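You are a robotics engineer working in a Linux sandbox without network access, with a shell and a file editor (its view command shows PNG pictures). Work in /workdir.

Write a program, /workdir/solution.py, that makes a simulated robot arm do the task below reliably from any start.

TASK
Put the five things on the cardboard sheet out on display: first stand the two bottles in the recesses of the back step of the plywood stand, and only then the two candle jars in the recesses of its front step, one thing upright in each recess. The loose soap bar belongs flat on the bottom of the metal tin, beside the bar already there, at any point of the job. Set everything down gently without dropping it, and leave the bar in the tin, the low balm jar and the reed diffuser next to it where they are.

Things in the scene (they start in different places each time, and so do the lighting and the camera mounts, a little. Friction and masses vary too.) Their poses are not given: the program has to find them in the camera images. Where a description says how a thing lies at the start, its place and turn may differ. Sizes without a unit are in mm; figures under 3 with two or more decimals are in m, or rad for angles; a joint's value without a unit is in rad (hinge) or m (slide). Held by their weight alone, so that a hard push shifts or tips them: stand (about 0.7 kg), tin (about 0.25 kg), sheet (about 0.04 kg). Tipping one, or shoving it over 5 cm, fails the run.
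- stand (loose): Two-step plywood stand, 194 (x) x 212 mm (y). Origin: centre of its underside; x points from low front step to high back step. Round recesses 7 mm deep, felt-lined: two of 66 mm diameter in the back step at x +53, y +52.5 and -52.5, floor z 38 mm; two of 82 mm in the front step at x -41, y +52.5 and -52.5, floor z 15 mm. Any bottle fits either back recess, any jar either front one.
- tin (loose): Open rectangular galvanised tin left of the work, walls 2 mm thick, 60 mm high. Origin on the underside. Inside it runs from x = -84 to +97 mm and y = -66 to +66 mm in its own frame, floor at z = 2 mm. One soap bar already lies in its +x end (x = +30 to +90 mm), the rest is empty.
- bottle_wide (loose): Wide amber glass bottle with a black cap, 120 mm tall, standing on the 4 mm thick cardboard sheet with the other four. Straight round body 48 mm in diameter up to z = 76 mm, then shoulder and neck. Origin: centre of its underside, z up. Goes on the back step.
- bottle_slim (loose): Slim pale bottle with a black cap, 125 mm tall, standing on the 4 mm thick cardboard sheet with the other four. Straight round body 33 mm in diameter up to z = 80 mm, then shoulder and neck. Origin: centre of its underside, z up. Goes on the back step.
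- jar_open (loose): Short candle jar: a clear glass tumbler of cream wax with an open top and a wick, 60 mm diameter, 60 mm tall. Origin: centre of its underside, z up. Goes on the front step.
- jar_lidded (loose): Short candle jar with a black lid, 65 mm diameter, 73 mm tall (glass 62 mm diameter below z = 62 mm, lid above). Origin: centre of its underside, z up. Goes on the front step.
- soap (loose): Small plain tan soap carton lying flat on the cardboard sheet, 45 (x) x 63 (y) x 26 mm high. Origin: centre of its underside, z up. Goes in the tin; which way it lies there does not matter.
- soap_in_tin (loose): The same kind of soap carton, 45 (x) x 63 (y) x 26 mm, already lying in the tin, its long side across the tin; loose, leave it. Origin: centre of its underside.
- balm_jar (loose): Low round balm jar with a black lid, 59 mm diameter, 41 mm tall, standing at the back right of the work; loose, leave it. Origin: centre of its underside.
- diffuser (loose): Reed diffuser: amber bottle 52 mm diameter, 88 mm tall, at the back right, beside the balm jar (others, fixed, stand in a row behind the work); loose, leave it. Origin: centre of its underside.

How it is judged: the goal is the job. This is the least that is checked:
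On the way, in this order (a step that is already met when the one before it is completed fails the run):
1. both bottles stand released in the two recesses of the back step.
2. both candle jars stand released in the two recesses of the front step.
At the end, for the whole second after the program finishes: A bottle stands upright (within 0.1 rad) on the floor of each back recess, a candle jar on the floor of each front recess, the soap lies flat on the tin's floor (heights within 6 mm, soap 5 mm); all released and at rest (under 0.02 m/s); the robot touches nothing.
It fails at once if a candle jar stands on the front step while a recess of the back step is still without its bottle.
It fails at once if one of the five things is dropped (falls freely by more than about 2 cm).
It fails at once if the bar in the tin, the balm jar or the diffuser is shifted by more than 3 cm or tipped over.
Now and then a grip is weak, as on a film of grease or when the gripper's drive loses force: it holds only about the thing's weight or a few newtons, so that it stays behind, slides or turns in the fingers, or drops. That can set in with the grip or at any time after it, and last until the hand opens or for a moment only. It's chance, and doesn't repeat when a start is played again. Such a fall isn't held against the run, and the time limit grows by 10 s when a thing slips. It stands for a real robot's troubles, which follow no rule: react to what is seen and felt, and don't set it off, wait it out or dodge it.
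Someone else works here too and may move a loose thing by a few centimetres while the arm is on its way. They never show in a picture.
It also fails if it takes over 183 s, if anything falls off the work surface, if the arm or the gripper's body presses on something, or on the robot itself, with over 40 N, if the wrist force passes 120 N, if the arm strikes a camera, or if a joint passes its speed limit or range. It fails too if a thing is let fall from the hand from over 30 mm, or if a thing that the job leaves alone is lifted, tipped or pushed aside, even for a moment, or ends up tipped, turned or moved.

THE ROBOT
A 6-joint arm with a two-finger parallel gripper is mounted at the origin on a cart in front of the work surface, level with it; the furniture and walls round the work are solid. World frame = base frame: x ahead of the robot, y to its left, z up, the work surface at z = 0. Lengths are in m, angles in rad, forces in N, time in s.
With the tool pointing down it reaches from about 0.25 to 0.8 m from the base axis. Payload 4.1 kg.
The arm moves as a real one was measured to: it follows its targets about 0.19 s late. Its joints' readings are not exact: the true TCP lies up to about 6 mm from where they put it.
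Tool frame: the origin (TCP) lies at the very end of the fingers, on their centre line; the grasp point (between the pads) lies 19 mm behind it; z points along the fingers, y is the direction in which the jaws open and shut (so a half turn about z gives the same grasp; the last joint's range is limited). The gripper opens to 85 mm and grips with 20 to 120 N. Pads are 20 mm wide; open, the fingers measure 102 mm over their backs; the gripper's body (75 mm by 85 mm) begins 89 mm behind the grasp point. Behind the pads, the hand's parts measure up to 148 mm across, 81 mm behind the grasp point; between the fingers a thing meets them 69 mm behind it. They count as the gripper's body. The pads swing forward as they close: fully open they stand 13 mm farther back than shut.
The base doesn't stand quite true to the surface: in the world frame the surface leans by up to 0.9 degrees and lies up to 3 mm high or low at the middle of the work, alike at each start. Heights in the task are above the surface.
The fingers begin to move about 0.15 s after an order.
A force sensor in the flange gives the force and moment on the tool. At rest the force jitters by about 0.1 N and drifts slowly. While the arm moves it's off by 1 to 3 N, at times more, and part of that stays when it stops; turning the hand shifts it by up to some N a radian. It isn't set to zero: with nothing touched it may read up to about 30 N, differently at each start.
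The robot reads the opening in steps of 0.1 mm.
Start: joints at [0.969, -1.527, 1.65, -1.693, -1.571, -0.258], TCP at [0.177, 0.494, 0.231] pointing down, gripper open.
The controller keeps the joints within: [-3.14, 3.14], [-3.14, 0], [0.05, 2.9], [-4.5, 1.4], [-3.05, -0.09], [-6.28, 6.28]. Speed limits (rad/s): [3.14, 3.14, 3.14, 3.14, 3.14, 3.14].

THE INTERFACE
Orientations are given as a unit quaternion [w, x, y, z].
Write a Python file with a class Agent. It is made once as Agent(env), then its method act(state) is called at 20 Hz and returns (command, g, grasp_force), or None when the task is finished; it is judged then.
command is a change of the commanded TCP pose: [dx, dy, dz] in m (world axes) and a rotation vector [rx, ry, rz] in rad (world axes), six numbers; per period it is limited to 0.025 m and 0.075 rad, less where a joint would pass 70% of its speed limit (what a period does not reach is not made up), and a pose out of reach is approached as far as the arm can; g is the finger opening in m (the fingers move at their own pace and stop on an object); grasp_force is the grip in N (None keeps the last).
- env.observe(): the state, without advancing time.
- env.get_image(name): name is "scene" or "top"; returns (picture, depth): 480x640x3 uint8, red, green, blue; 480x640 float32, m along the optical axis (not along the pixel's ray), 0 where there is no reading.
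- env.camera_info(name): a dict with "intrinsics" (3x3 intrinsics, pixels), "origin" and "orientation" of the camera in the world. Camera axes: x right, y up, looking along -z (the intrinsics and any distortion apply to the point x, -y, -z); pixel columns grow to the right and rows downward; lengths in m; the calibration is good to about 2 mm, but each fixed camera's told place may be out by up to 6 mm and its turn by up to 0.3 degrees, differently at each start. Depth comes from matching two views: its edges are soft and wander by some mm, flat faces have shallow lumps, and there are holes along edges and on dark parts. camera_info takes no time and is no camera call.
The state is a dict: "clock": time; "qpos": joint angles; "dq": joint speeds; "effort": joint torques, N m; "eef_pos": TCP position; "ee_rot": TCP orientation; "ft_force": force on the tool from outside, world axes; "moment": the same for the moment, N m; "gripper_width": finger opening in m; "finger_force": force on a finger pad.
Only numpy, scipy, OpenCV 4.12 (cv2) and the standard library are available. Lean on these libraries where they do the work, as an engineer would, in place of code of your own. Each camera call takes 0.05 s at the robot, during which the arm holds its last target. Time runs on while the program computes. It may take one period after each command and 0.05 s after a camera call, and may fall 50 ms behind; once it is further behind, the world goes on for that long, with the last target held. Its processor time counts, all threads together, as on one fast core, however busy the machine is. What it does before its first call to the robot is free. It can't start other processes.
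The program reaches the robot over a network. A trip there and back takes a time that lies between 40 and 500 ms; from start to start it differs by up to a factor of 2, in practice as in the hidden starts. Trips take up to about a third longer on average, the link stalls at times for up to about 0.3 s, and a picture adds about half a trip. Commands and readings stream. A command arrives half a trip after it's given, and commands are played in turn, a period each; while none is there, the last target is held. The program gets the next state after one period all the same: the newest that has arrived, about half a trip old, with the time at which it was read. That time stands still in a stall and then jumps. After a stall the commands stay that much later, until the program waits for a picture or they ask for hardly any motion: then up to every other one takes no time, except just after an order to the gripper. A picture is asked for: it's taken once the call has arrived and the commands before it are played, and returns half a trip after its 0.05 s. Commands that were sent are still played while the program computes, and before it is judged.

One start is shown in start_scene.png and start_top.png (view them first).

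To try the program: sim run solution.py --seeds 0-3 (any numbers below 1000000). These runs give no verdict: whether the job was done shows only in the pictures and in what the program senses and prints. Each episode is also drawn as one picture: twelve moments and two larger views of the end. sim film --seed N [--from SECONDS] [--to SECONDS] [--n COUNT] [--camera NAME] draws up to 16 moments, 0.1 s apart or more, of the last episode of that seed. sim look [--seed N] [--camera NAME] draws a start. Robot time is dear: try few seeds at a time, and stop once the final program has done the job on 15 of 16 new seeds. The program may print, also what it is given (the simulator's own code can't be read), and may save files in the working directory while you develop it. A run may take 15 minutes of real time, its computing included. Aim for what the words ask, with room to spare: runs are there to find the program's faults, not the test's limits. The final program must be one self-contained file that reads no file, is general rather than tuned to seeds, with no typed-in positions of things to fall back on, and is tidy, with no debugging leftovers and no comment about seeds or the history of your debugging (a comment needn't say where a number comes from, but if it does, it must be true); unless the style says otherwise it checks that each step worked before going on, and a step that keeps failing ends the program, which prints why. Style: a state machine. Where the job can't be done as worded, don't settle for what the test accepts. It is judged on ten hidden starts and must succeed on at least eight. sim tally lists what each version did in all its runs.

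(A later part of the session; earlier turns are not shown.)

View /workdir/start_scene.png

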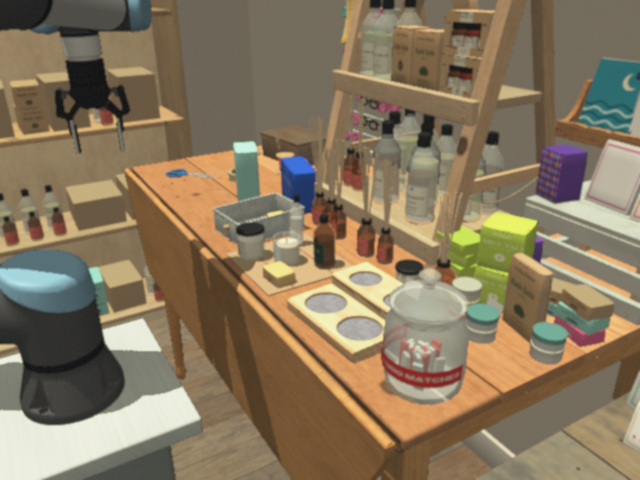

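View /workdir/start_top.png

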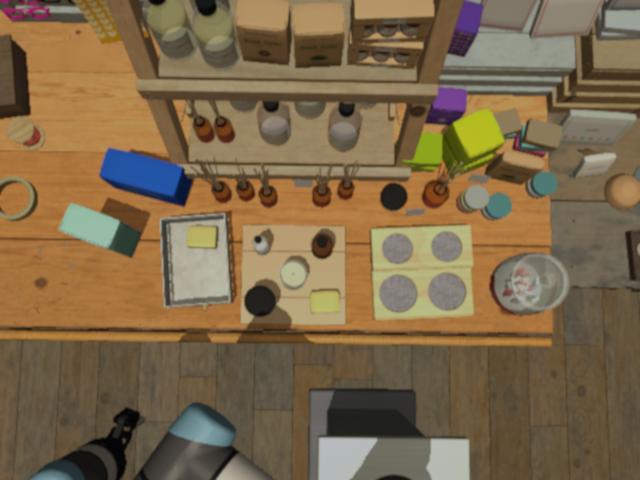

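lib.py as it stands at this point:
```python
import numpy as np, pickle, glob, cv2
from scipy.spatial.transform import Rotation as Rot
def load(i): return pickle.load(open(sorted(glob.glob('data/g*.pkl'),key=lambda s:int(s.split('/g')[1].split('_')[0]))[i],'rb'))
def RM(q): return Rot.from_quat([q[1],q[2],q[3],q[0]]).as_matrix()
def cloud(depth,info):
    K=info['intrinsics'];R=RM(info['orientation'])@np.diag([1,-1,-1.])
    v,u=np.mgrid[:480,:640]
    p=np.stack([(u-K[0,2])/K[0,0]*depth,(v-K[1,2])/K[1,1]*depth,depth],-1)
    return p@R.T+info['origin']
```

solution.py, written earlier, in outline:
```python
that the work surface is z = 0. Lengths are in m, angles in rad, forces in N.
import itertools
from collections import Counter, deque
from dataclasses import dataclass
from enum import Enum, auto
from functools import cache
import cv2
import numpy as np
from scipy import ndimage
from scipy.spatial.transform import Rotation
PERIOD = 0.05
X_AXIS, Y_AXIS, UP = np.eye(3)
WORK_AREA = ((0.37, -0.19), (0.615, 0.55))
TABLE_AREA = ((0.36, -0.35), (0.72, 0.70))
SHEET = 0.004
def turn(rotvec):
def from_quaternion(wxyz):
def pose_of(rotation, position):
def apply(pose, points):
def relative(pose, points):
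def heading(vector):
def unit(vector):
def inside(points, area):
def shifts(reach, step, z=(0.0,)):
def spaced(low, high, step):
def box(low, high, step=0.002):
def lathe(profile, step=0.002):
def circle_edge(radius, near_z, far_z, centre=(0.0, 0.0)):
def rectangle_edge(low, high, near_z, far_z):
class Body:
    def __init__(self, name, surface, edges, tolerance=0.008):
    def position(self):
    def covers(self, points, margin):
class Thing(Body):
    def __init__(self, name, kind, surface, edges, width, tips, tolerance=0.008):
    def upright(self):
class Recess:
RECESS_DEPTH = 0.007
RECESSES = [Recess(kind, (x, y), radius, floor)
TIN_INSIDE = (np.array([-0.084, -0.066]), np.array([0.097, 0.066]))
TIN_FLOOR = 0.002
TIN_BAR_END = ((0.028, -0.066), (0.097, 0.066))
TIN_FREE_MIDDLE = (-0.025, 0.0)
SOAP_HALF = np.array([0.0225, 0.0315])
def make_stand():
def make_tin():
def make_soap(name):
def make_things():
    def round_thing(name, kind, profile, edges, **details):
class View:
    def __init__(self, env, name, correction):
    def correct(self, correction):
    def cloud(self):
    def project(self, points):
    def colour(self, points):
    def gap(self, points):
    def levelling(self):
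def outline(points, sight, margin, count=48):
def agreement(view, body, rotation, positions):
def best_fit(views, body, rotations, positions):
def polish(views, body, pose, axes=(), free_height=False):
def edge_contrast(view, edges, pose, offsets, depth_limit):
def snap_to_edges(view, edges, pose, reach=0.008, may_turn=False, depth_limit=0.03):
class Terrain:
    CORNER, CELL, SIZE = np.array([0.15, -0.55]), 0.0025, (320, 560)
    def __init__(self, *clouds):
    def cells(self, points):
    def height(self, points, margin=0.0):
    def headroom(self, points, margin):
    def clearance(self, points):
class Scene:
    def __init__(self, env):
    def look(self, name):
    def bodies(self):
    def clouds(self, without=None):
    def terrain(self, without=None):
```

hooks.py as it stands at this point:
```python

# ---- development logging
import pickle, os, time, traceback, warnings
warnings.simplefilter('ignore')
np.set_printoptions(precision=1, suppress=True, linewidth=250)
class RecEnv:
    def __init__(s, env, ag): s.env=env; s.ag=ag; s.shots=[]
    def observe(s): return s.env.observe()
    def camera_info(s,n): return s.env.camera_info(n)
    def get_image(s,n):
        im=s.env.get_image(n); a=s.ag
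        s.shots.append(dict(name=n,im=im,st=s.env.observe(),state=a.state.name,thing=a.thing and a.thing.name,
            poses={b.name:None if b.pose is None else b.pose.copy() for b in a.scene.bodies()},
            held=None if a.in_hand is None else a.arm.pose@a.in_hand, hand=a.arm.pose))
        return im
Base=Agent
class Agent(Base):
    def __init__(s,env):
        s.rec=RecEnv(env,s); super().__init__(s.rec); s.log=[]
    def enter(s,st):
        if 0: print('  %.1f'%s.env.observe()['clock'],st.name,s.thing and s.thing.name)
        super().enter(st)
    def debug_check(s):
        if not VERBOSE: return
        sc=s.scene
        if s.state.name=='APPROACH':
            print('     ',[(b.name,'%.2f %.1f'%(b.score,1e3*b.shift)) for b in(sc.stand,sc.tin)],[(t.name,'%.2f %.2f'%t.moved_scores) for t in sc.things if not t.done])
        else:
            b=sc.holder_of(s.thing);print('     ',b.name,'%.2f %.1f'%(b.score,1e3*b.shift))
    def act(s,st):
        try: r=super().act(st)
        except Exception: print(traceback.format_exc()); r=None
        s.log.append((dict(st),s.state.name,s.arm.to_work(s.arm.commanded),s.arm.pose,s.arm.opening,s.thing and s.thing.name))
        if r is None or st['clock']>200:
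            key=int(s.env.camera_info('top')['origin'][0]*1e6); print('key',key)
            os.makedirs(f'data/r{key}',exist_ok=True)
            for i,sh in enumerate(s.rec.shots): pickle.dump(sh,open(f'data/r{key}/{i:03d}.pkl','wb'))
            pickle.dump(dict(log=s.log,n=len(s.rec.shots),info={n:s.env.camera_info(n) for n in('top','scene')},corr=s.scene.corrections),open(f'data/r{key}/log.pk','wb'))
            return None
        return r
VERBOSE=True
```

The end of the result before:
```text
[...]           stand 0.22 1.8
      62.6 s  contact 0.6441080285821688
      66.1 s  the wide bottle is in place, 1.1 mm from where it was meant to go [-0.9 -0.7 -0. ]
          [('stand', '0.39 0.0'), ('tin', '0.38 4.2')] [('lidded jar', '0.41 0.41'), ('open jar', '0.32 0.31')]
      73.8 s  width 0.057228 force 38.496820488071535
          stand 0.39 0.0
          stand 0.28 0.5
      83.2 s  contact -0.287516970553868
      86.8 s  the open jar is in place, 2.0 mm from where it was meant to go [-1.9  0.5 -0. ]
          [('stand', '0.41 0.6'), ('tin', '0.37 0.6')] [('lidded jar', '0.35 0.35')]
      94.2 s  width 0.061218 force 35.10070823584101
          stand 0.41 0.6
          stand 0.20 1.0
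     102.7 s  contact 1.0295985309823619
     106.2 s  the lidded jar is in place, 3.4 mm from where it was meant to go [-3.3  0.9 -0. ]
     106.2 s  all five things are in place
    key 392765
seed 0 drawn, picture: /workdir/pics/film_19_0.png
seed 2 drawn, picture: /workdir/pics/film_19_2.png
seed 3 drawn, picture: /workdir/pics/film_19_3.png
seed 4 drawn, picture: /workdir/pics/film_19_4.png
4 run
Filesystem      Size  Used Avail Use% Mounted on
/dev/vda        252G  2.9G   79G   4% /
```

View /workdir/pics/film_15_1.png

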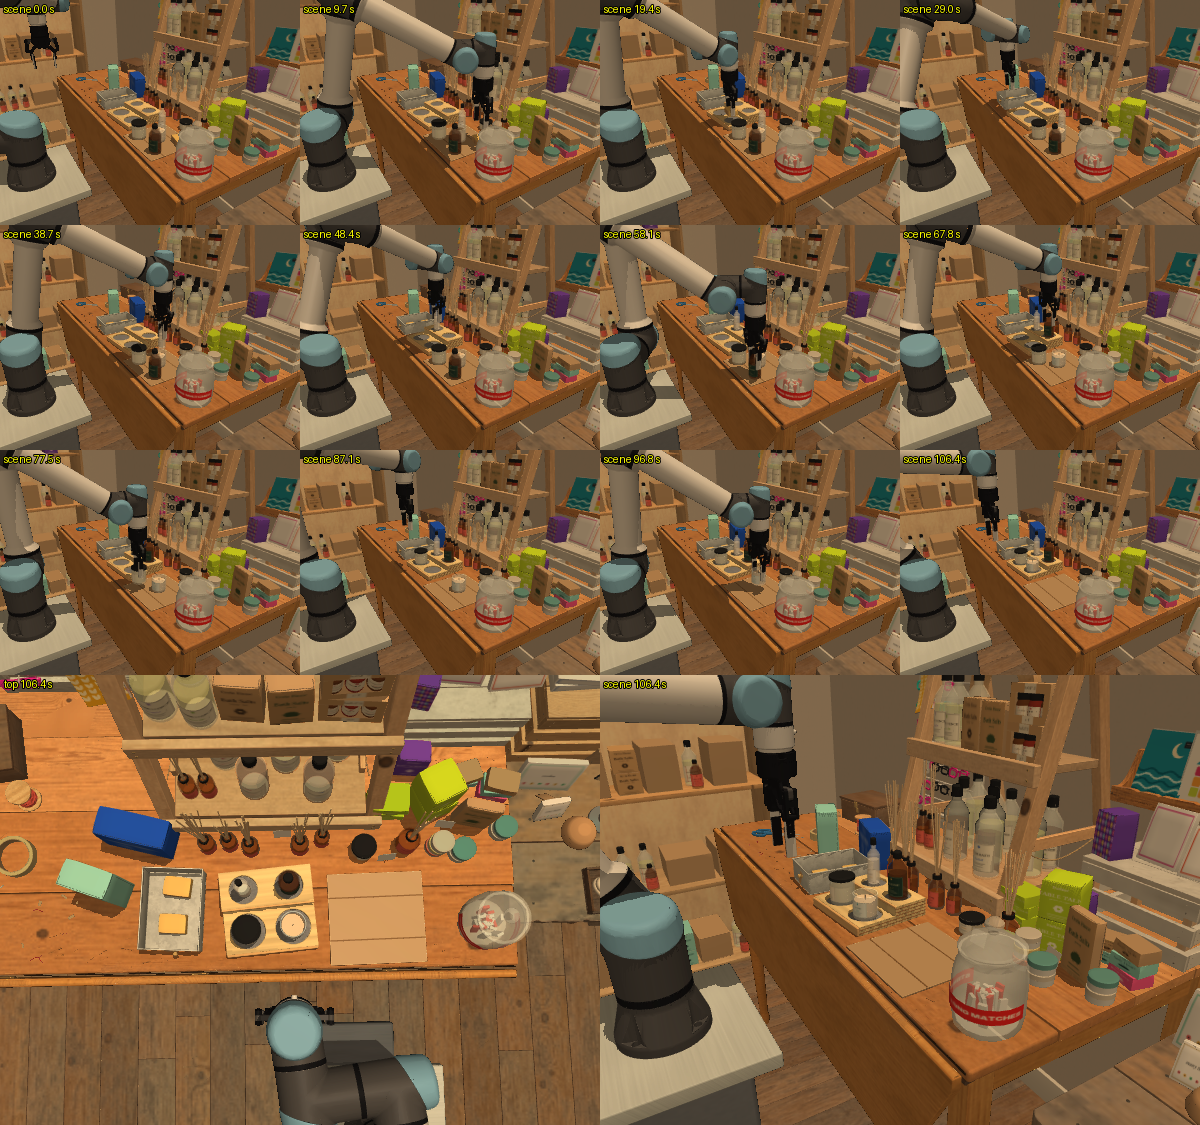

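```bash
cd /workdir; cat > rl.py <<'E'
import pickle,glob,numpy as np,cv2
import solution as S
np.set_printoptions(precision=1,suppress=True,linewidth=250)
class Run:
    def __init__(s,key):
        s.key=key;s.__dict__.update(pickle.load(open(f'data/r{key}/log.pk','rb')))
    def shot(s,i): return pickle.load(open(f'data/r{s.key}/{i:03d}.pkl','rb'))
    def view(s,sh):
        class E:
            def get_image(_,n): return sh['im']
            def camera_info(_,n): return s.info[n]
        return S.View(E(),sh['name'],s.corr[sh['name']])
    def plot(s,t0=0,t1=999,W=1800):
        L=[l for l in s.log if t0<=l[0]['clock']<=t1];t=np.array([l[0]['clock'] for l in L])
        F=np.array([l[0]['ft_force'] for l in L]);F-=np.median(F,0)
        rows=[(np.array([[l[3][2,3],l[2][2,3]] for l in L])*1e3,0,250),(F,-10,20),(np.array([[l[0]['gripper_width']*1e3,l[0]['finger_force']] for l in L]),0,90)]
        out=[];x=((t-t[0])/(t[-1]-t[0])*W).astype(int)
        for d,lo,hi in rows:
            a=np.full((160,W,3),255,np.uint8)
            for k in range(d.shape[1]): cv2.polylines(a,[np.c_[x,(160-(d[:,k]-lo)/(hi-lo)*160).astype(int)]],False,[(0,0,255),(0,160,0),(255,0,0)][k])
            for i in range(1,len(L)):
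                if L[i][1]!=L[i-1][1]:
                    cv2.line(a,(x[i],0),(x[i],160),(200,200,200))
                    if not out: cv2.putText(a,L[i][1][:2],(x[i],10),0,.35,0)
                    elif len(out)==1 and L[i][1] in('GRIP','SET_DOWN','SLIPPED'): cv2.putText(a,'%.0f'%t[i],(x[i],10),0,.35,0)
            a[-1]=0;out.append(a)
        return np.vstack(out)
E
python3 - <<'E'
from rl import *
cv2.imwrite('a.png',np.vstack([Run(k).plot() for k in (390858,377085,392298)]))
ims=[]
for k in (390858,377085,392298,392765):
    r=Run(k);sh=r.shot(r.n-1);v=r.view(sh)
    sc=S.Scene(None);sc.stand.pose=sh['poses']['stand'];sc.tin.pose=sh['poses']['tin'];sc.look=lambda n:v
    sc.survey()
    u0,v0=(v.project(sc.stand.position[None])[0][0]-60).astype(int)
    a=cv2.resize(sh['im'][0][v0:v0+120,u0:u0+120,::-1],None,fx=7,fy=7,interpolation=cv2.INTER_CUBIC)
    for b in sc.bodies():
        e=b.edges;n=np.c_[e[:,2:4],0*e[:,0]]@b.pose[:3,:3].T;near=n[:,:2]@(v.origin-b.position)[:2]>0
        for p in v.project(S.apply(b.pose,np.c_[e[:,:2],np.where(near,e[:,4],e[:,5])]))[0]: cv2.circle(a,(int((p[0]-u0+.5)*7),int((p[1]-v0+.5)*7)),1,(0,255,0),-1)
    print([(b.name,round(float(b.score),2)) for b in sc.bodies()])
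    ims.append(a)
cv2.imwrite('b.png',np.vstack([np.hstack(ims[:2]),np.hstack(ims[2:])]))
E
```

View /workdir/a.png

View /workdir/b.png

```text
[('stand', 0.65), ('tin', 0.53), ('wide bottle', 0.98), ('slim bottle', 0.79), ('lidded jar', 0.76), ('open jar', 0.8), ('soap', 0.78)]
[('stand', 0.53), ('tin', 0.52), ('wide bottle', 0.96), ('slim bottle', 0.83), ('lidded jar', 0.75), ('open jar', 0.87), ('soap', 0.86)]
[('stand', 0.58), ('tin', 0.59), ('wide bottle', 0.95), ('slim bottle', 0.72), ('lidded jar', 0.85), ('open jar', 0.82), ('soap', 0.52)]
[('stand', 0.54), ('tin', 0.58), ('wide bottle', 0.97), ('slim bottle', 0.82), ('lidded jar', 0.88), ('open jar', 0.85), ('soap', 0.68)]
```

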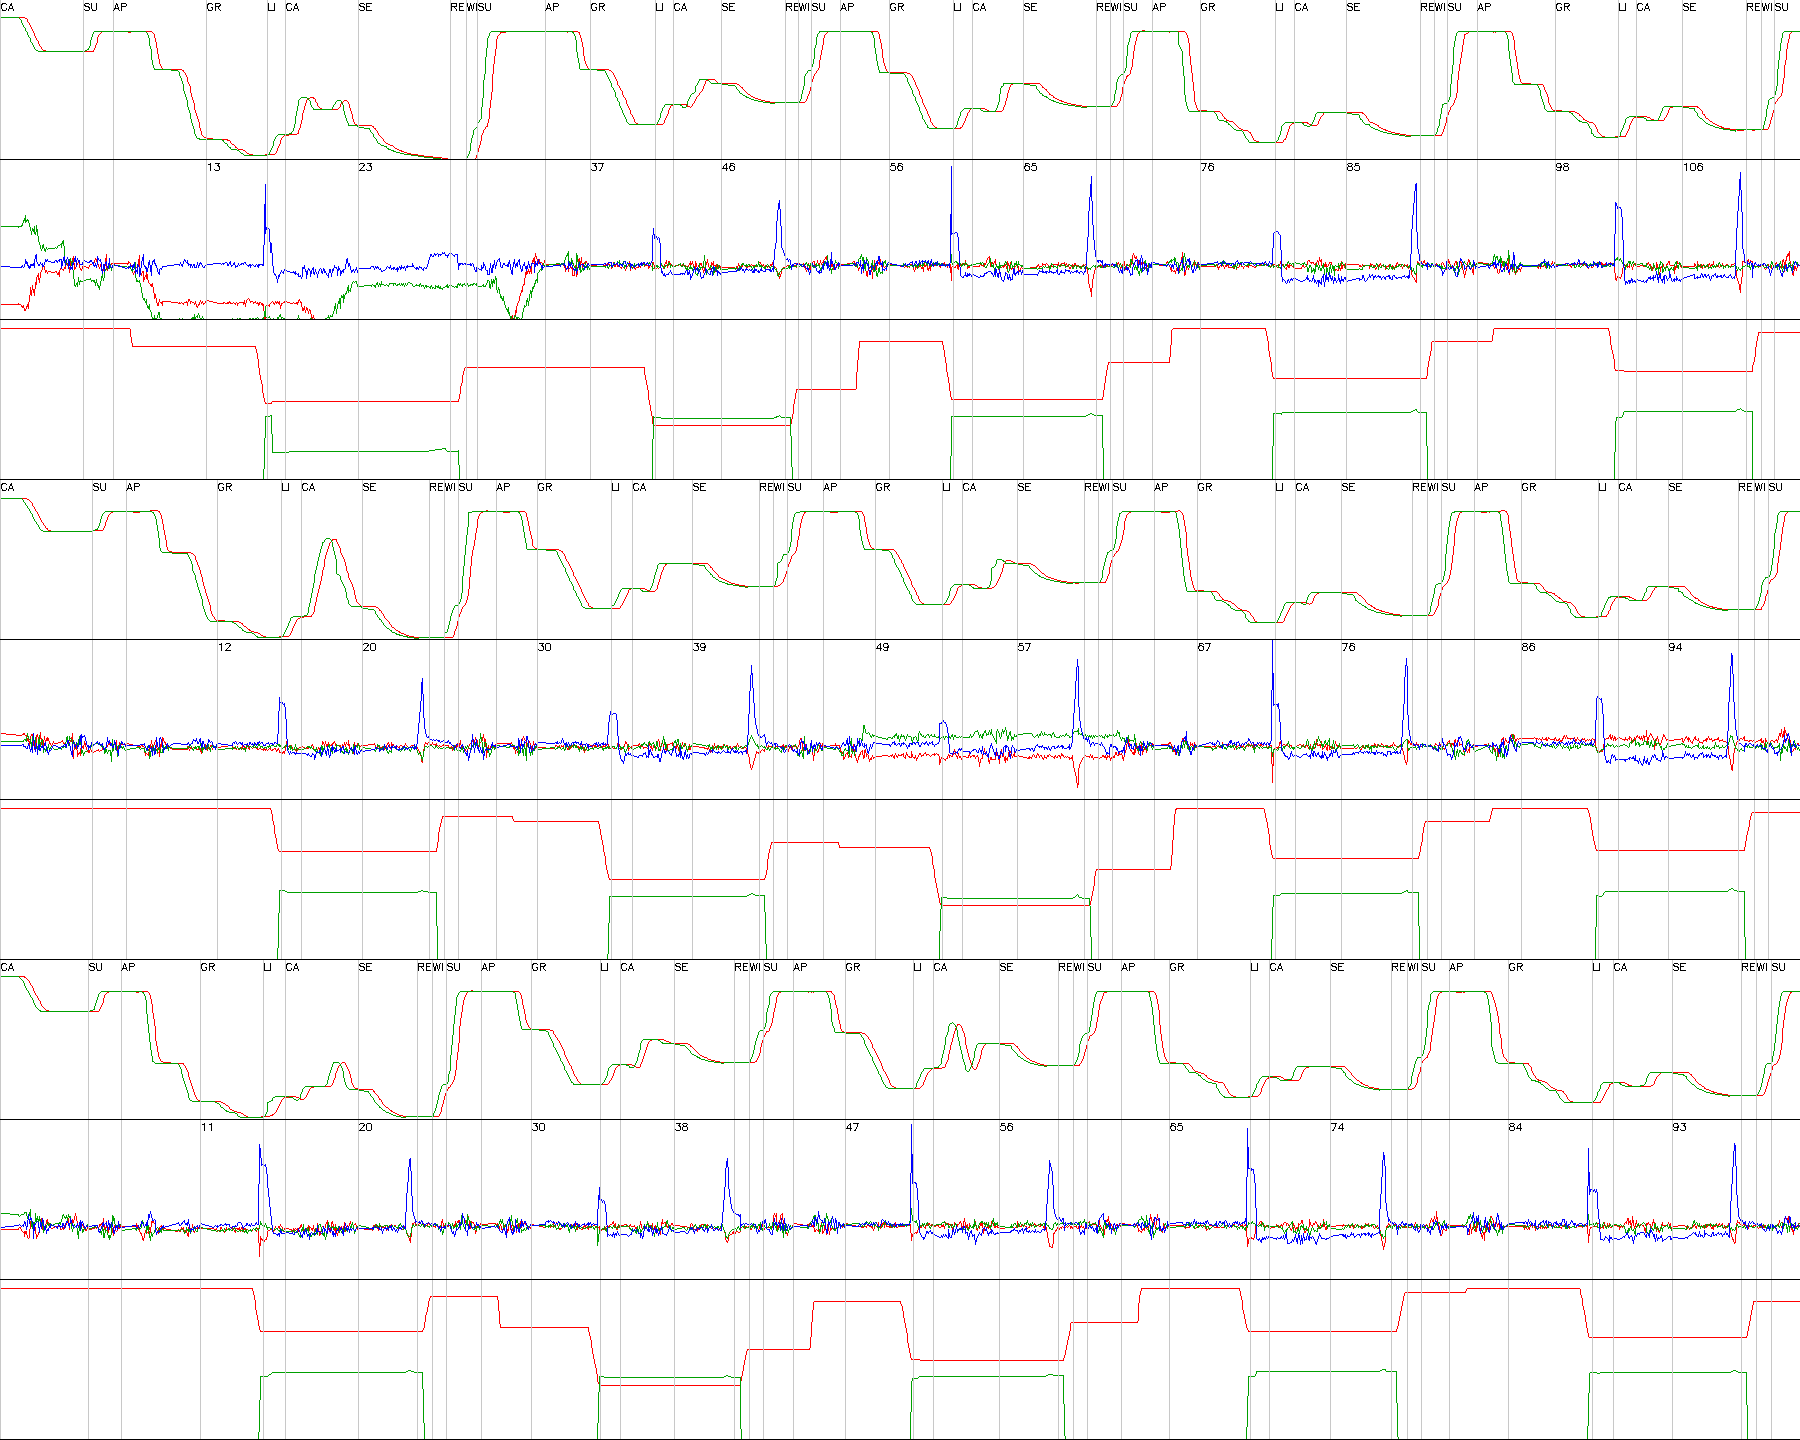

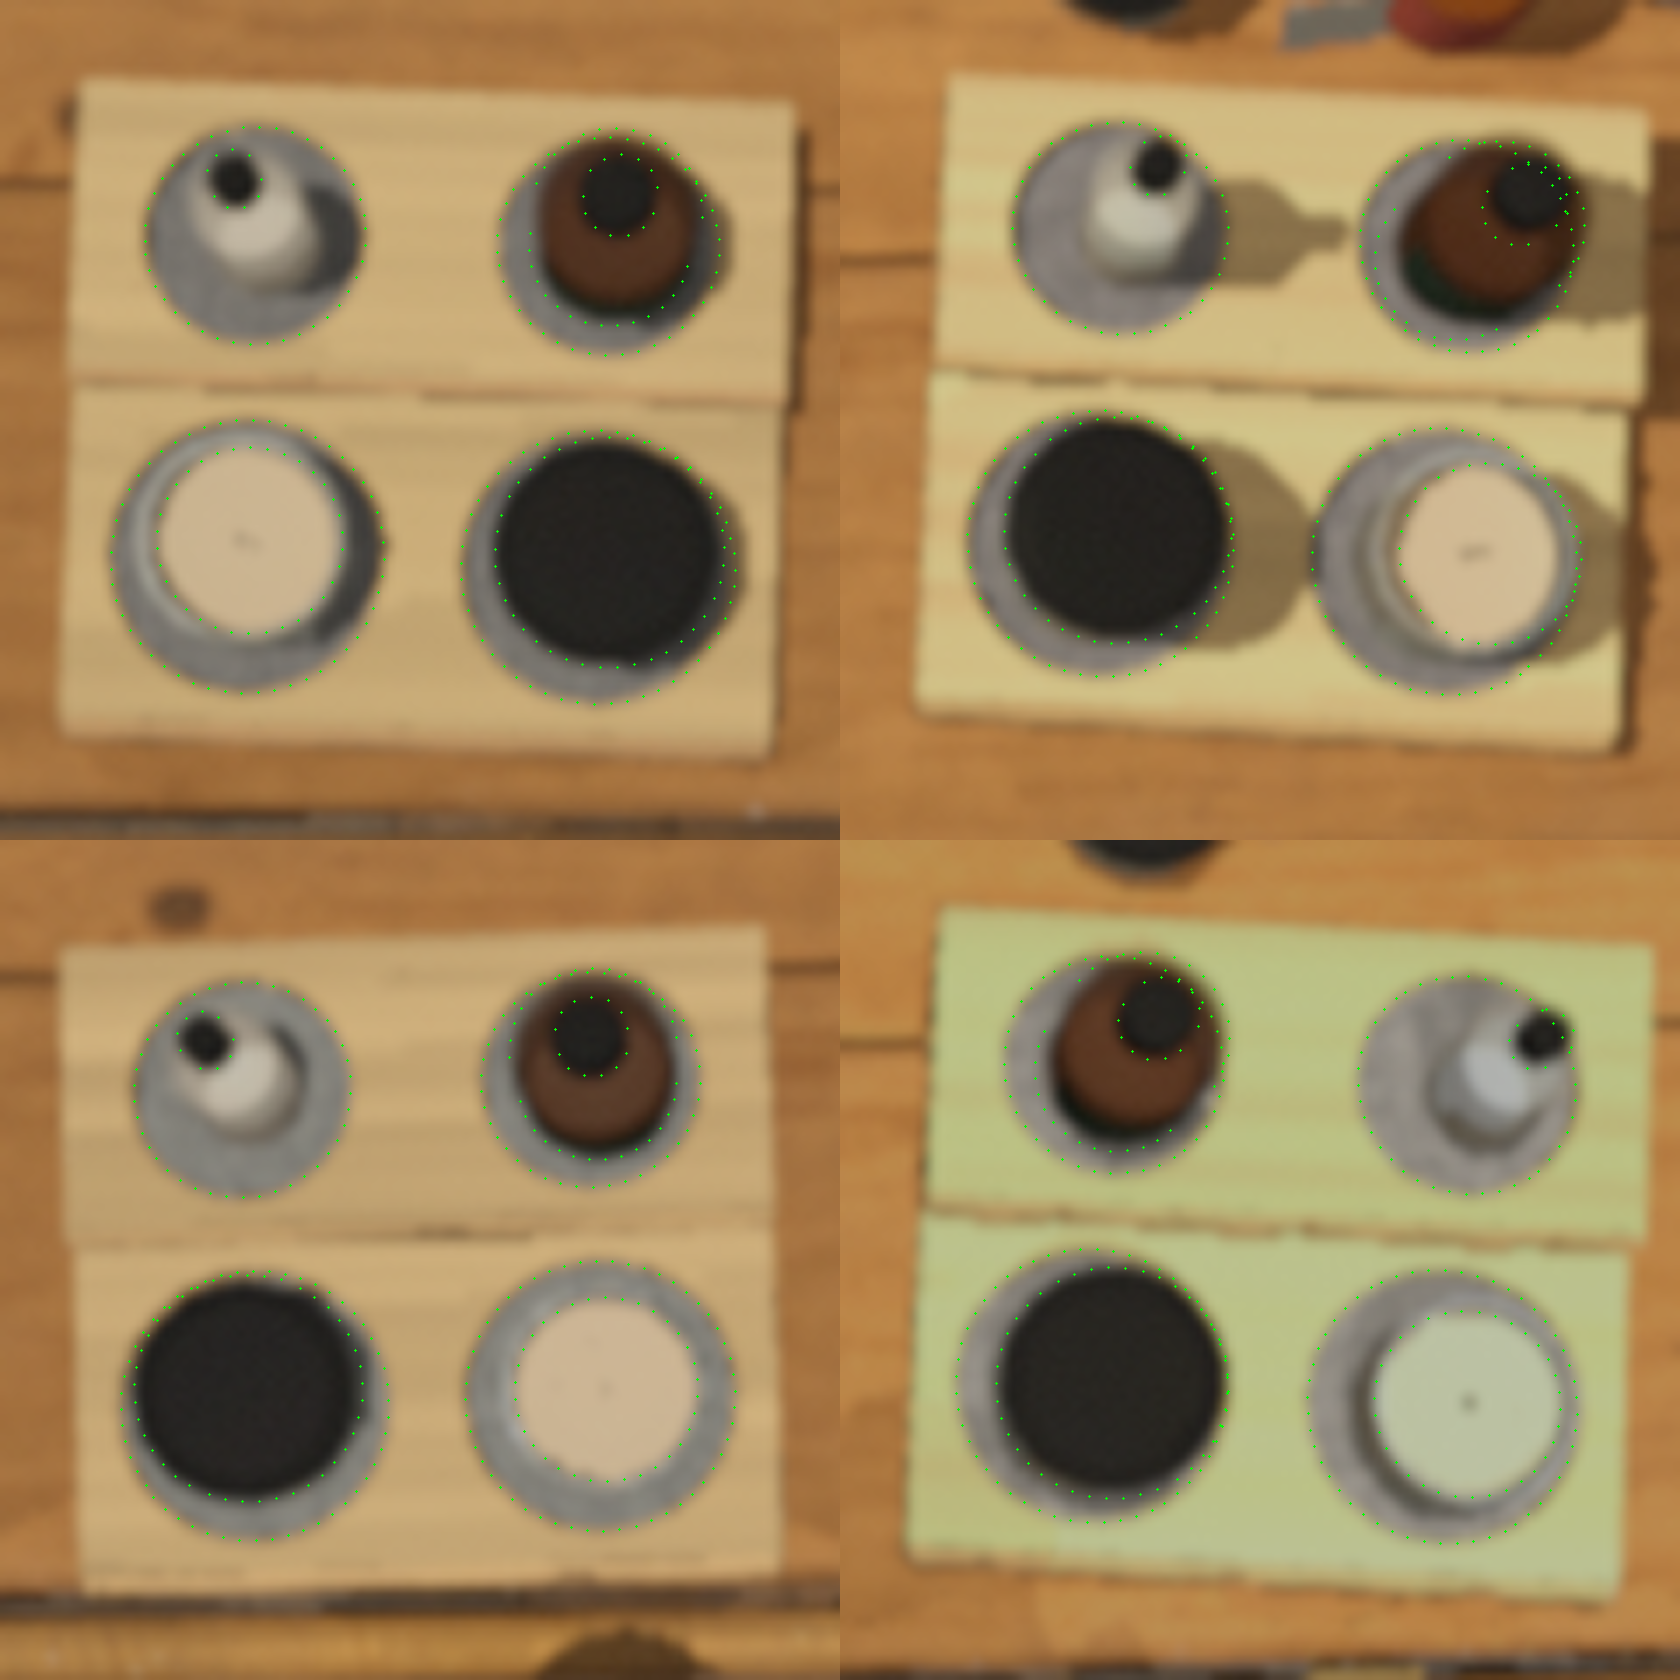

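```bash
cd /workdir; python3 - <<'E'
from rl import *
import lib,warnings
warnings.simplefilter('ignore')
T={t.name:t for t in S.make_things()}
rows=[]
for k in (390858,377085,392298,392765):
    r=Run(k);row=[]
    for i in range(r.n):
        sh=r.shot(i)
        if sh['name']=='scene' and sh['state'] in('LIFT','CARRY'):
            v=r.view(sh);t=T[sh['thing']];S.slide_in_hand(v,t,sh['held'])
            print(k,sh['state'][:4],t.name.ljust(11),' '.join('%4.0f'%x for x in (t.profile[::3]*1e3).clip(-99,99)))
            u0,v0=(v.project(sh['held'][None,:3,3])[0][0]-[30,45]).astype(int)
            row.append(cv2.resize(sh['im'][0][v0:v0+90,u0:u0+60,::-1],None,fx=3,fy=3,interpolation=cv2.INTER_CUBIC))
    rows.append(np.hstack(row))
print(' '*23,' '.join('%4d'%x for x in range(-16,50,3)))
cv2.imwrite('a.png',np.vstack(rows))
ims=[];cases=[]
for k in (390858,377085,392298,392765):
    r=Run(k)
    for i in (0,r.n-1):
        sh=r.shot(i);cases.append((r.view(sh),sh))
for i in (1,4):
    d=lib.load(i)
    class E:
        def get_image(_,n): return d[n][0]
        def camera_info(_,n): return d[n+'_info']
    cases.append((S.Scene(E()).look('top'),None))
for v,sh in cases:
    sc=S.Scene(None);sc.look=lambda n:v;sc.survey();t=sc.things[3]
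    g=np.mgrid[.045:-.045:-.00025,.045:-.045:-.00025]
    P=t.position+np.stack([g[0],g[1],0*g[0]+.014],-1)
    a=cv2.cvtColor(cv2.remap(v.lab,v.project(P)[0],None,cv2.INTER_CUBIC)/np.float32([1,2,2]),cv2.COLOR_Lab2BGR)*255
    a=a.clip(0,255).astype(np.uint8);cv2.circle(a,(180,180),108,(0,255,0));cv2.circle(a,(180,180),2,(0,255,0));ims.append(a)
cv2.imwrite('b.png',np.vstack([np.hstack(ims[:5]),np.hstack(ims[5:])]))
E
```

View /workdir/a.png

View /workdir/b.png

```text
390858 LIFT soap         -52  -58  -63  -69  -75  -82  -87  -90  -90  -90  -89  -89  -89  -88  -89  -90  -91  -91  -91  -90  -91  -92
390858 CARR soap           5    4    6    9   13   24   58   38  -33  -36  -37  -39  -41  -41  -41  -41  -42  -41  -40  -40  -39  -40
390858 LIFT slim bottle    0    0    0    0    2    9   48   45   37   28   25   19   12    6    1    0   -2   -8  -14  -20  -24  -28
390858 CARR slim bottle    0    0    0    0    1   14   35   47   47   43   36   29   20   14    3    0    0  -13  -26  -37  -44  -52
390858 LIFT wide bottle  -99  -99  -99  -99  -99  -99  -99  -99  -99  -99  -99  -99  -99  -99  -99  -99  -99  -99  -99  -99  -99  -99
390858 CARR wide bottle   -0    0    0    0    0    0   22   55   63   60   54   46   38   30   23   12    0    0   -5  -19  -25  -32
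390858 LIFT open jar       3    3    3    8   21   44   53   46   40   33   22    0    0   -0  -49  -97  -99  -99  -99  -99  -99  -99
390858 CARR open jar       0    2    2    1    1    2   30   64   64   58   47   40   32   25   16    4    0   -0  -11  -21  -32  -40
390858 LIFT lidded jar     1    1    1    9   26   45   47   42   36   32   26   20   15   11    5    0    0   -5   -9  -15  -20  -25
390858 CARR lidded jar     2    2    2    4   11   30   61   62   55   47   40   33   26   18   11    0    0   -5  -17  -24  -28  -26
377085 LIFT soap           0    0    0    2    6   21   48   53   47   39   34   25   16   11    5    0    0   -4  -12  -17  -21  -27
377085 CARR soap           0    0    0    3    5    4  nan  nan  -98  -99  -99  -99  -99  -99  -99  -99  -99  -99  -99  -99  -99  -99
377085 LIFT wide bottle   -2   -3   -5  -14  -33  -48  -52  -56  -58  -63  -78  -86  -95  -96  -95  -94  -94  -95  -94  -94  -93  -93
377085 CARR wide bottle   -3   -4   -3   -2    0    3   19   19   17   18  -82  -90  -99  -99  -99  -99  -99  -99  -99  -99  -99  -99
377085 LIFT slim bottle   -5   -5   -5   -1    0    0    0   18   42   46   36   30   24   15    6    0    0   -5  -14  -20  -28  -36
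377085 CARR slim bottle   -1   -2   -2    0    0    3   22   42   40   33   28   20   15    8    0    0   -6  -16  -27  -34  -41  -47
377085 LIFT open jar      -1   -1    0    0    0    5   24   46   44   36   29   24   15    9    3    0   -2   -6  -12  -18  -24  -29
377085 CARR open jar      -1   -1   -1    0    0    6   33   52   51   45   39   31   26   20   14    9    2    0   -1   -9  -21  -27
377085 LIFT lidded jar    -0   -1   -1    0    0    0    4   35   48   43   33   27   19   13    5    0    0   -4  -11  -19  -26  -32
377085 CARR lidded jar    -1   -0    0    0    0    1   14   45   57   48   41   34   25   19   13    4    0   -2  -10  -21  -29  -33
392298 LIFT soap          -5   -5   -4   -2    0    0   15   41   41   36   29   21   15   10    4    0    0   -5  -11  -17  -23  -27
392298 CARR soap           0    0    0    0   -0   -3   -7  -19  -30  -33  -30  -29  -29  -28  -28  -29  -30  -30  -30  -31  -32  -34
392298 LIFT slim bottle   -6  -12  -28  -50  -66  -79  -87  -92  -97  -99  -99  -99  -99  -99  -99  -99  -99  -99  -99  -99  -99  -99
392298 CARR slim bottle   -0    0    0    0    0    3   16   34   46   40   32   24   16    6    0    0  -10  -22  -33  -42  -52  -57
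392298 LIFT wide bottle    0    0    0    0    1   19   42   41   36   30   25   20   15   10    5    1    0   -3   -8  -13  -17  -23
392298 CARR wide bottle    0    0    0    0    0    6   25   48   54   50   44   37   29   18   10    0    0   -7  -18  -25  -32  -36
392298 LIFT lidded jar     0   -0    0    0    0    0   23   43   37   30   25   18   12    7    3    0   -0   -6  -10  -17  -22  -27
392298 CARR lidded jar     0    0    0    2    4   20   44   60   57   52   46   39   31   25   18   10    0    0   -6  -18  -28  -35
392298 LIFT open jar     -99  -99  -99  -99  -99  -99  -99  -99  -99  -99  -99  -99  -99  -99  -99  -99  -99  -99  -99  -99  -99  -99
392298 CARR open jar       0    0    0    0    0    6   52   62   57   50   44   36   30   24   18    9    0    0   -8  -17  -22  -27
392765 LIFT soap           0    0    0    0    0    0    7    7   14   13   10    3    0    0    0    0   -2  -12  -18  -25  -30  -36
392765 CARR soap           0    1    5   10    6    0    0  -23  -67  -98  -99  -99  -99  -99  -99  -99  -99  -99  -99  -99  -99  -99
392765 LIFT slim bottle    0    0    0    0    0    3   38   47   41   34   28   21   14    9    5    0    0   -5  -11  -18  -22  -29
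392765 CARR slim bottle   -3   -2   -2   -0    0    0   12   33   36   30   22   18   11    5    0    0   -7  -18  -25  -32  -38  -43
392765 LIFT wide bottle   -2   -1    0    0    0    0   19   42   47   39   31   24   16   10    2    0   -2   -7  -15  -21  -26  -33
392765 CARR wide bottle   -1   -1    0    0    0   11   32   52   52   47   40   32   25   19   13    4    0   -2  -12  -22  -28  -34
392765 LIFT open jar       0    0    0    0    0    0   14   47   49   40   34   24   18    8    2    0   -1   -8  -12  -19  -25  -32
392765 CARR open jar      -1   -1    0    0    0   11   51   51   46   39   35   28   22   17   12    6    0    0   -7  -17  -24  -30
392765 LIFT lidded jar     0    0    0    2   14   37   53   50   44   37   29   22   13    7    0    0   -4  -11  -18  -22  -31  -39
392765 CARR lidded jar     0    0    0    0    0    3   15   44   55   51   44   37   30   24   17   10    0    0   -7  -17  -26  -33
                         -16  -13  -10   -7   -4   -1    2    5    8   11   14   17   20   23   26   29   32   35   38   41   44   47
Traceback (most recent call last):
  File "<stdin>", line 32, in <module>
  File "/workdir/solution.py", line 130, in position
    return self.pose[:3, 3]
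           ~~~~~~~~~^^^^^^^
TypeError: 'NoneType' object is not subscriptable
```

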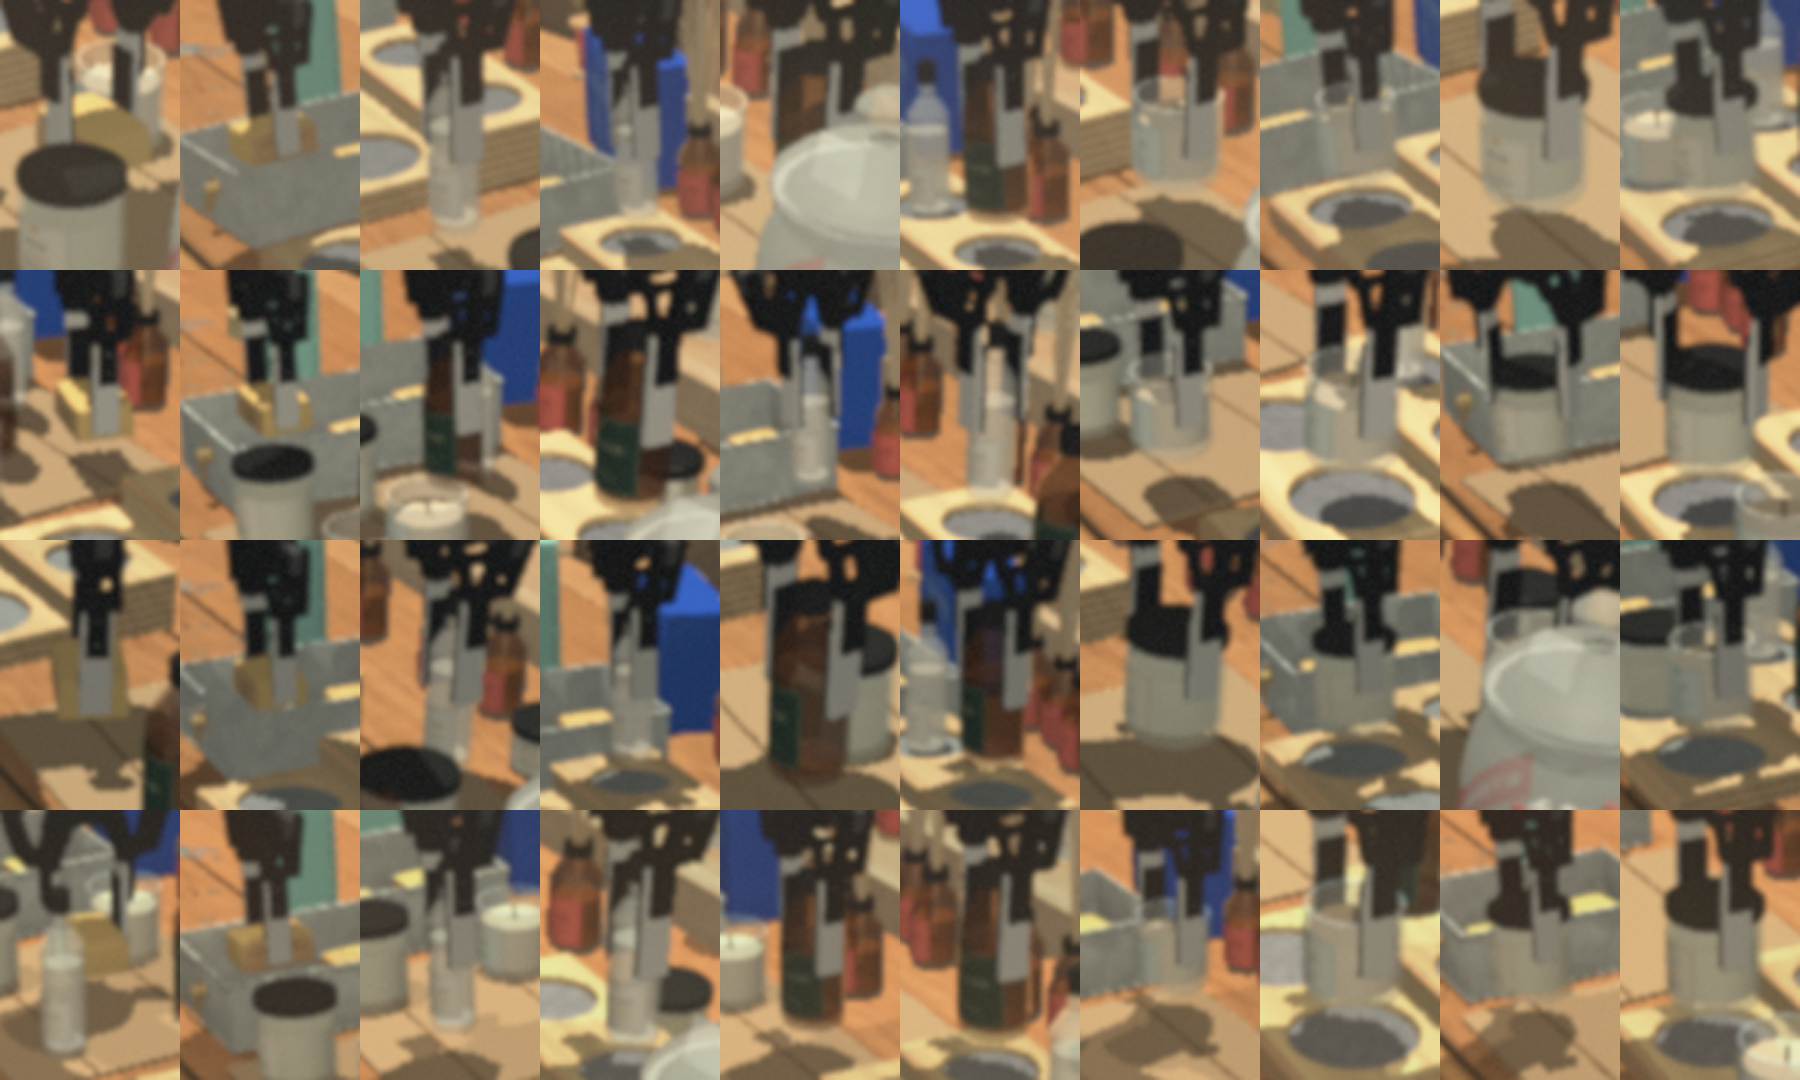

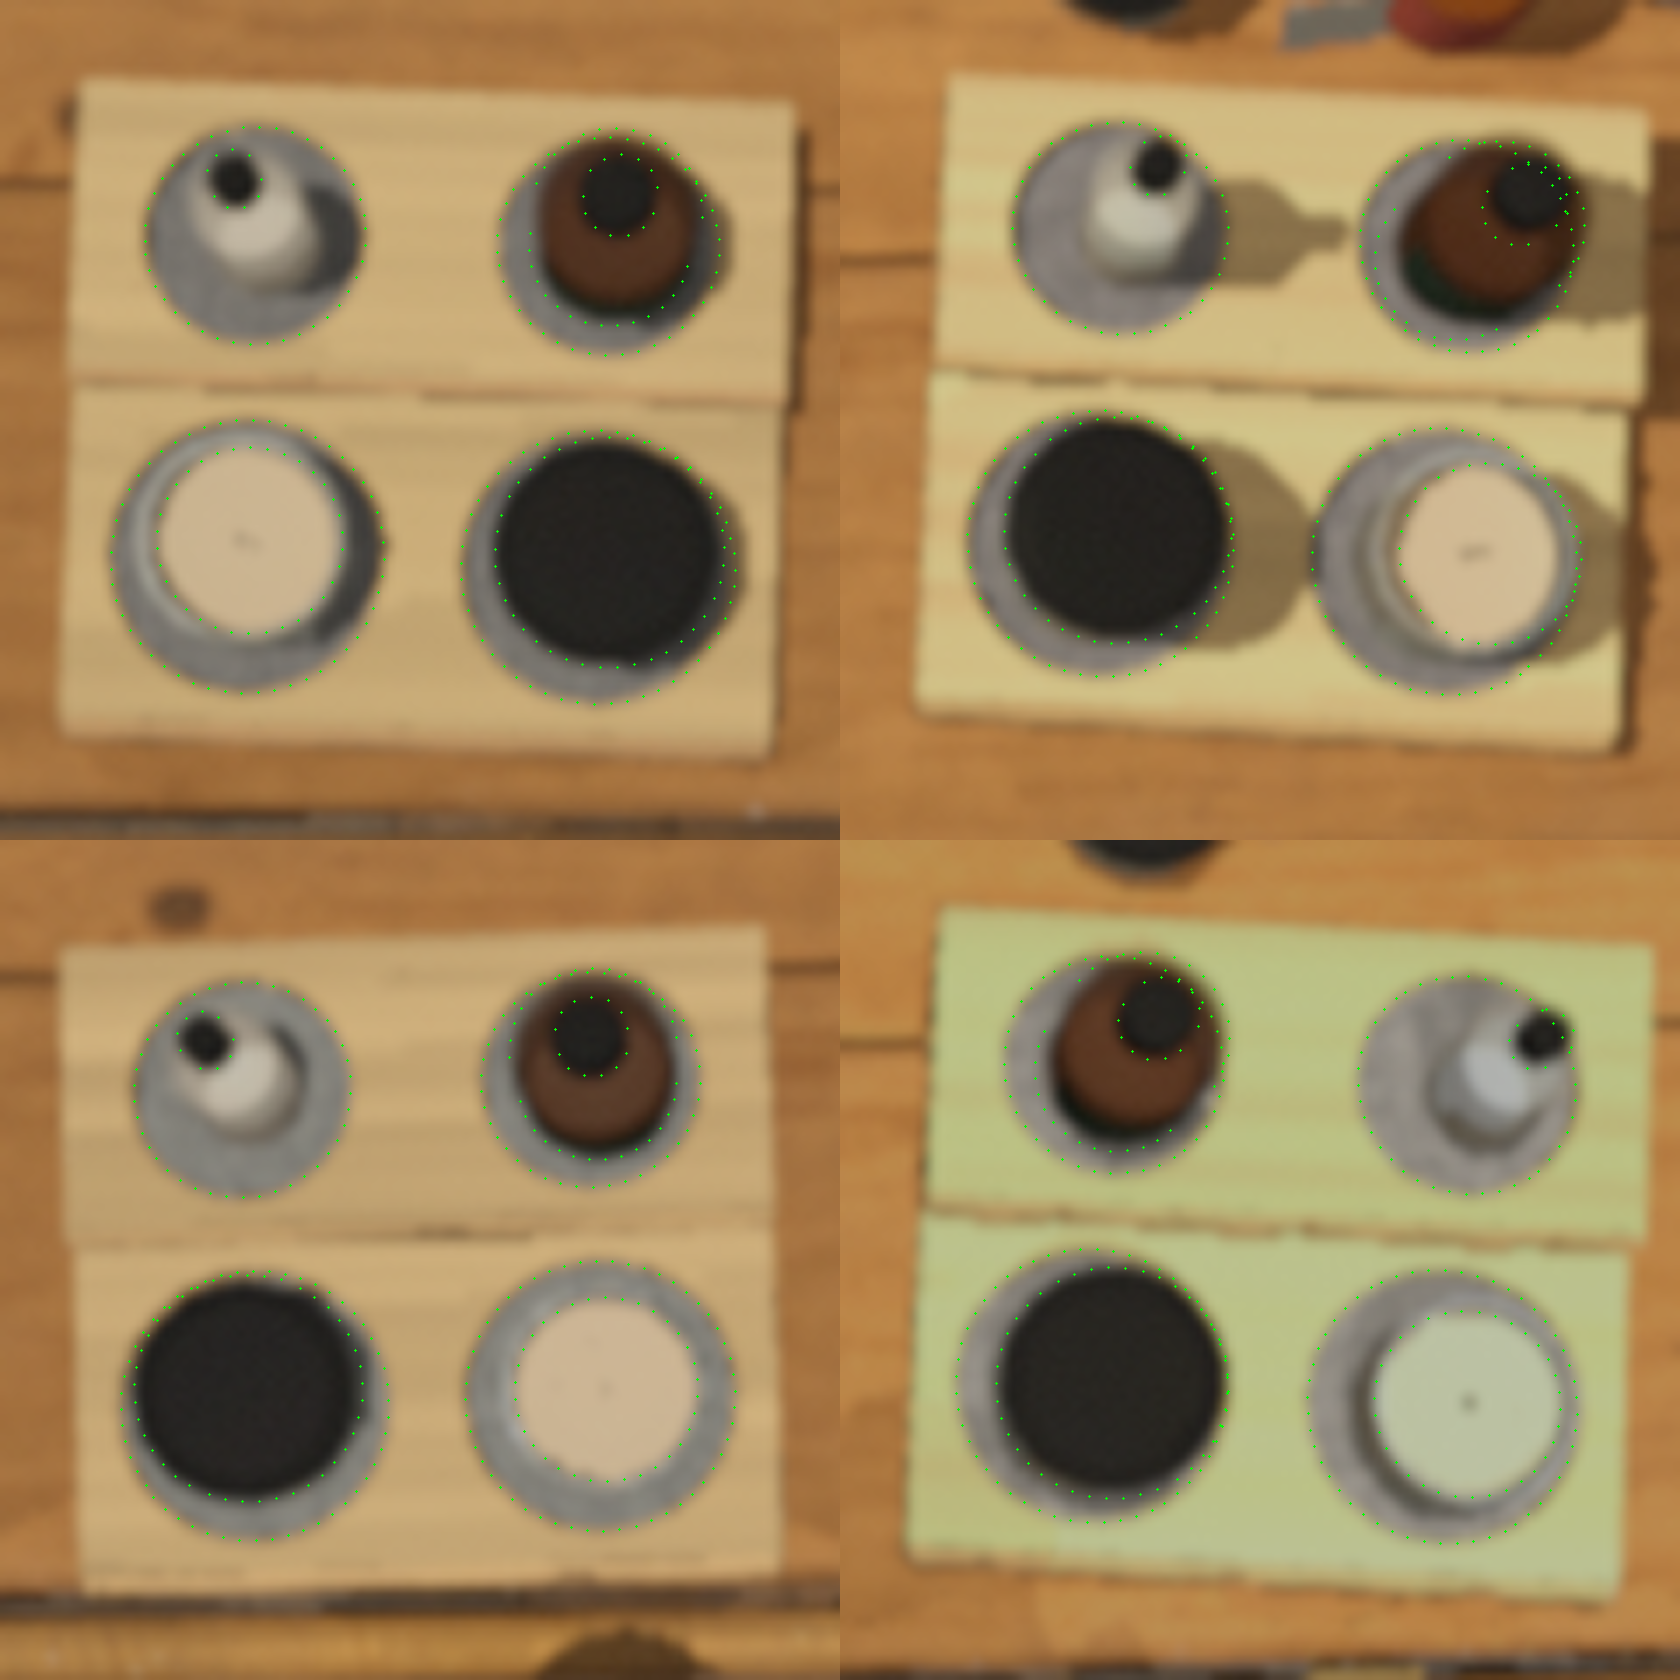

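```bash
cd /workdir; cat > t2.py <<'E'
from rl import *
import lib,warnings,sys
warnings.simplefilter('ignore')
ims=[];cases=[]
for k in (390858,377085,392298,392765):
    r=Run(k)
    for i in (0,r.n-1):
        sh=r.shot(i);cases.append((r.view(sh),sh))
for i in (1,4):
    d=lib.load(i)
    class E:
        def get_image(_,n): return d[n][0]
        def camera_info(_,n): return d[n+'_info']
    cases.append((S.Scene(E()).look('top'),None))
for v,sh in cases:
    sc=S.Scene(None);sc.look=lambda n:v
    if sh: sc.stand.pose=sh['poses']['stand'];sc.tin.pose=sh['poses']['tin']
    m=sc.survey();t=sc.things[3];print(m and m.name,[round(float(b.score),2) for b in sc.bodies() if hasattr(b,'score')])
    if t.pose is None: ims.append(np.zeros((360,360,3),np.uint8));continue
    g=np.mgrid[.045:-.045:-.00025,.045:-.045:-.00025]
    P=t.position+np.stack([g[0],g[1],0*g[0]+.014],-1)
    a=cv2.cvtColor(cv2.remap(v.lab,v.project(P)[0],None,cv2.INTER_CUBIC)/np.float32([1,2,2]),cv2.COLOR_Lab2BGR)*255
    a=a.clip(0,255).astype(np.uint8);cv2.circle(a,(180,180),108,(0,255,0));cv2.circle(a,(180,180),2,(0,255,0));ims.append(a)
cv2.imwrite('b.png',np.vstack([np.hstack(ims[:5]),np.hstack(ims[5:])]))
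E
python3 t2.py
```

View /workdir/b.png

```text
None [0.97, 0.53, 0.95, 0.86, 0.85, 0.86, 0.88]
None [0.65, 0.53, 0.98, 0.79, 0.76, 0.8, 0.78]
None [0.82, 0.57, 0.97, 0.89, 0.86, 0.82, 0.86]
None [0.53, 0.52, 0.96, 0.83, 0.75, 0.87, 0.86]
None [0.93, 0.55, 0.96, 0.91, 0.92, 0.86, 0.8]
None [0.58, 0.59, 0.95, 0.72, 0.85, 0.82, 0.52]
None [0.83, 0.61, 0.95, 0.84, 0.69, 0.88, 0.85]
None [0.54, 0.58, 0.97, 0.82, 0.88, 0.85, 0.68]
None [0.96, 0.57, 0.97, 0.79, 0.68, 0.87, 0.83]
None [0.77, 0.49, 0.91, 0.93, 0.75, 0.79, 0.85]
```

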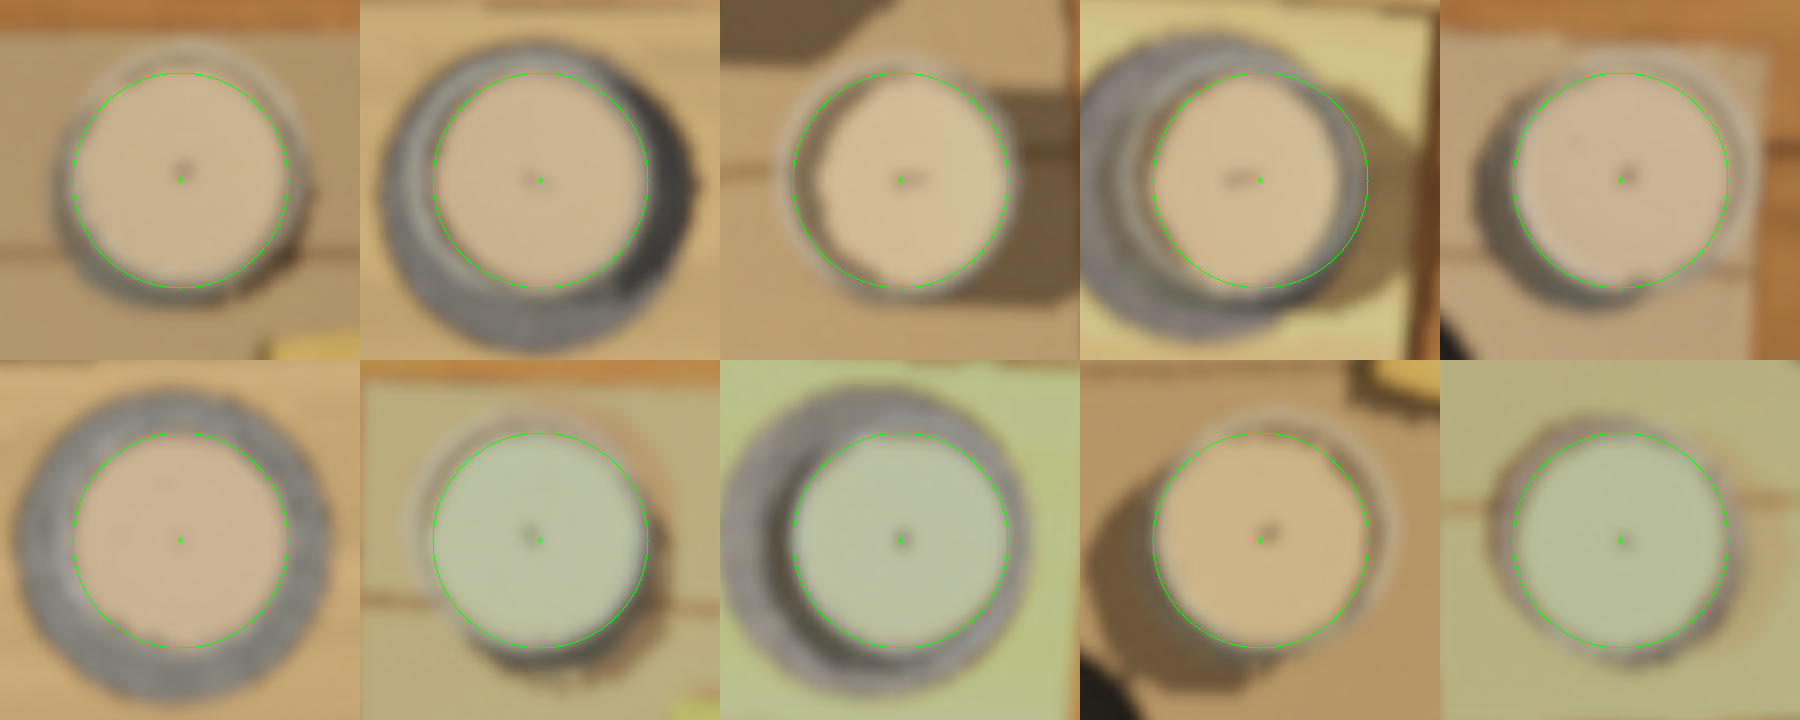

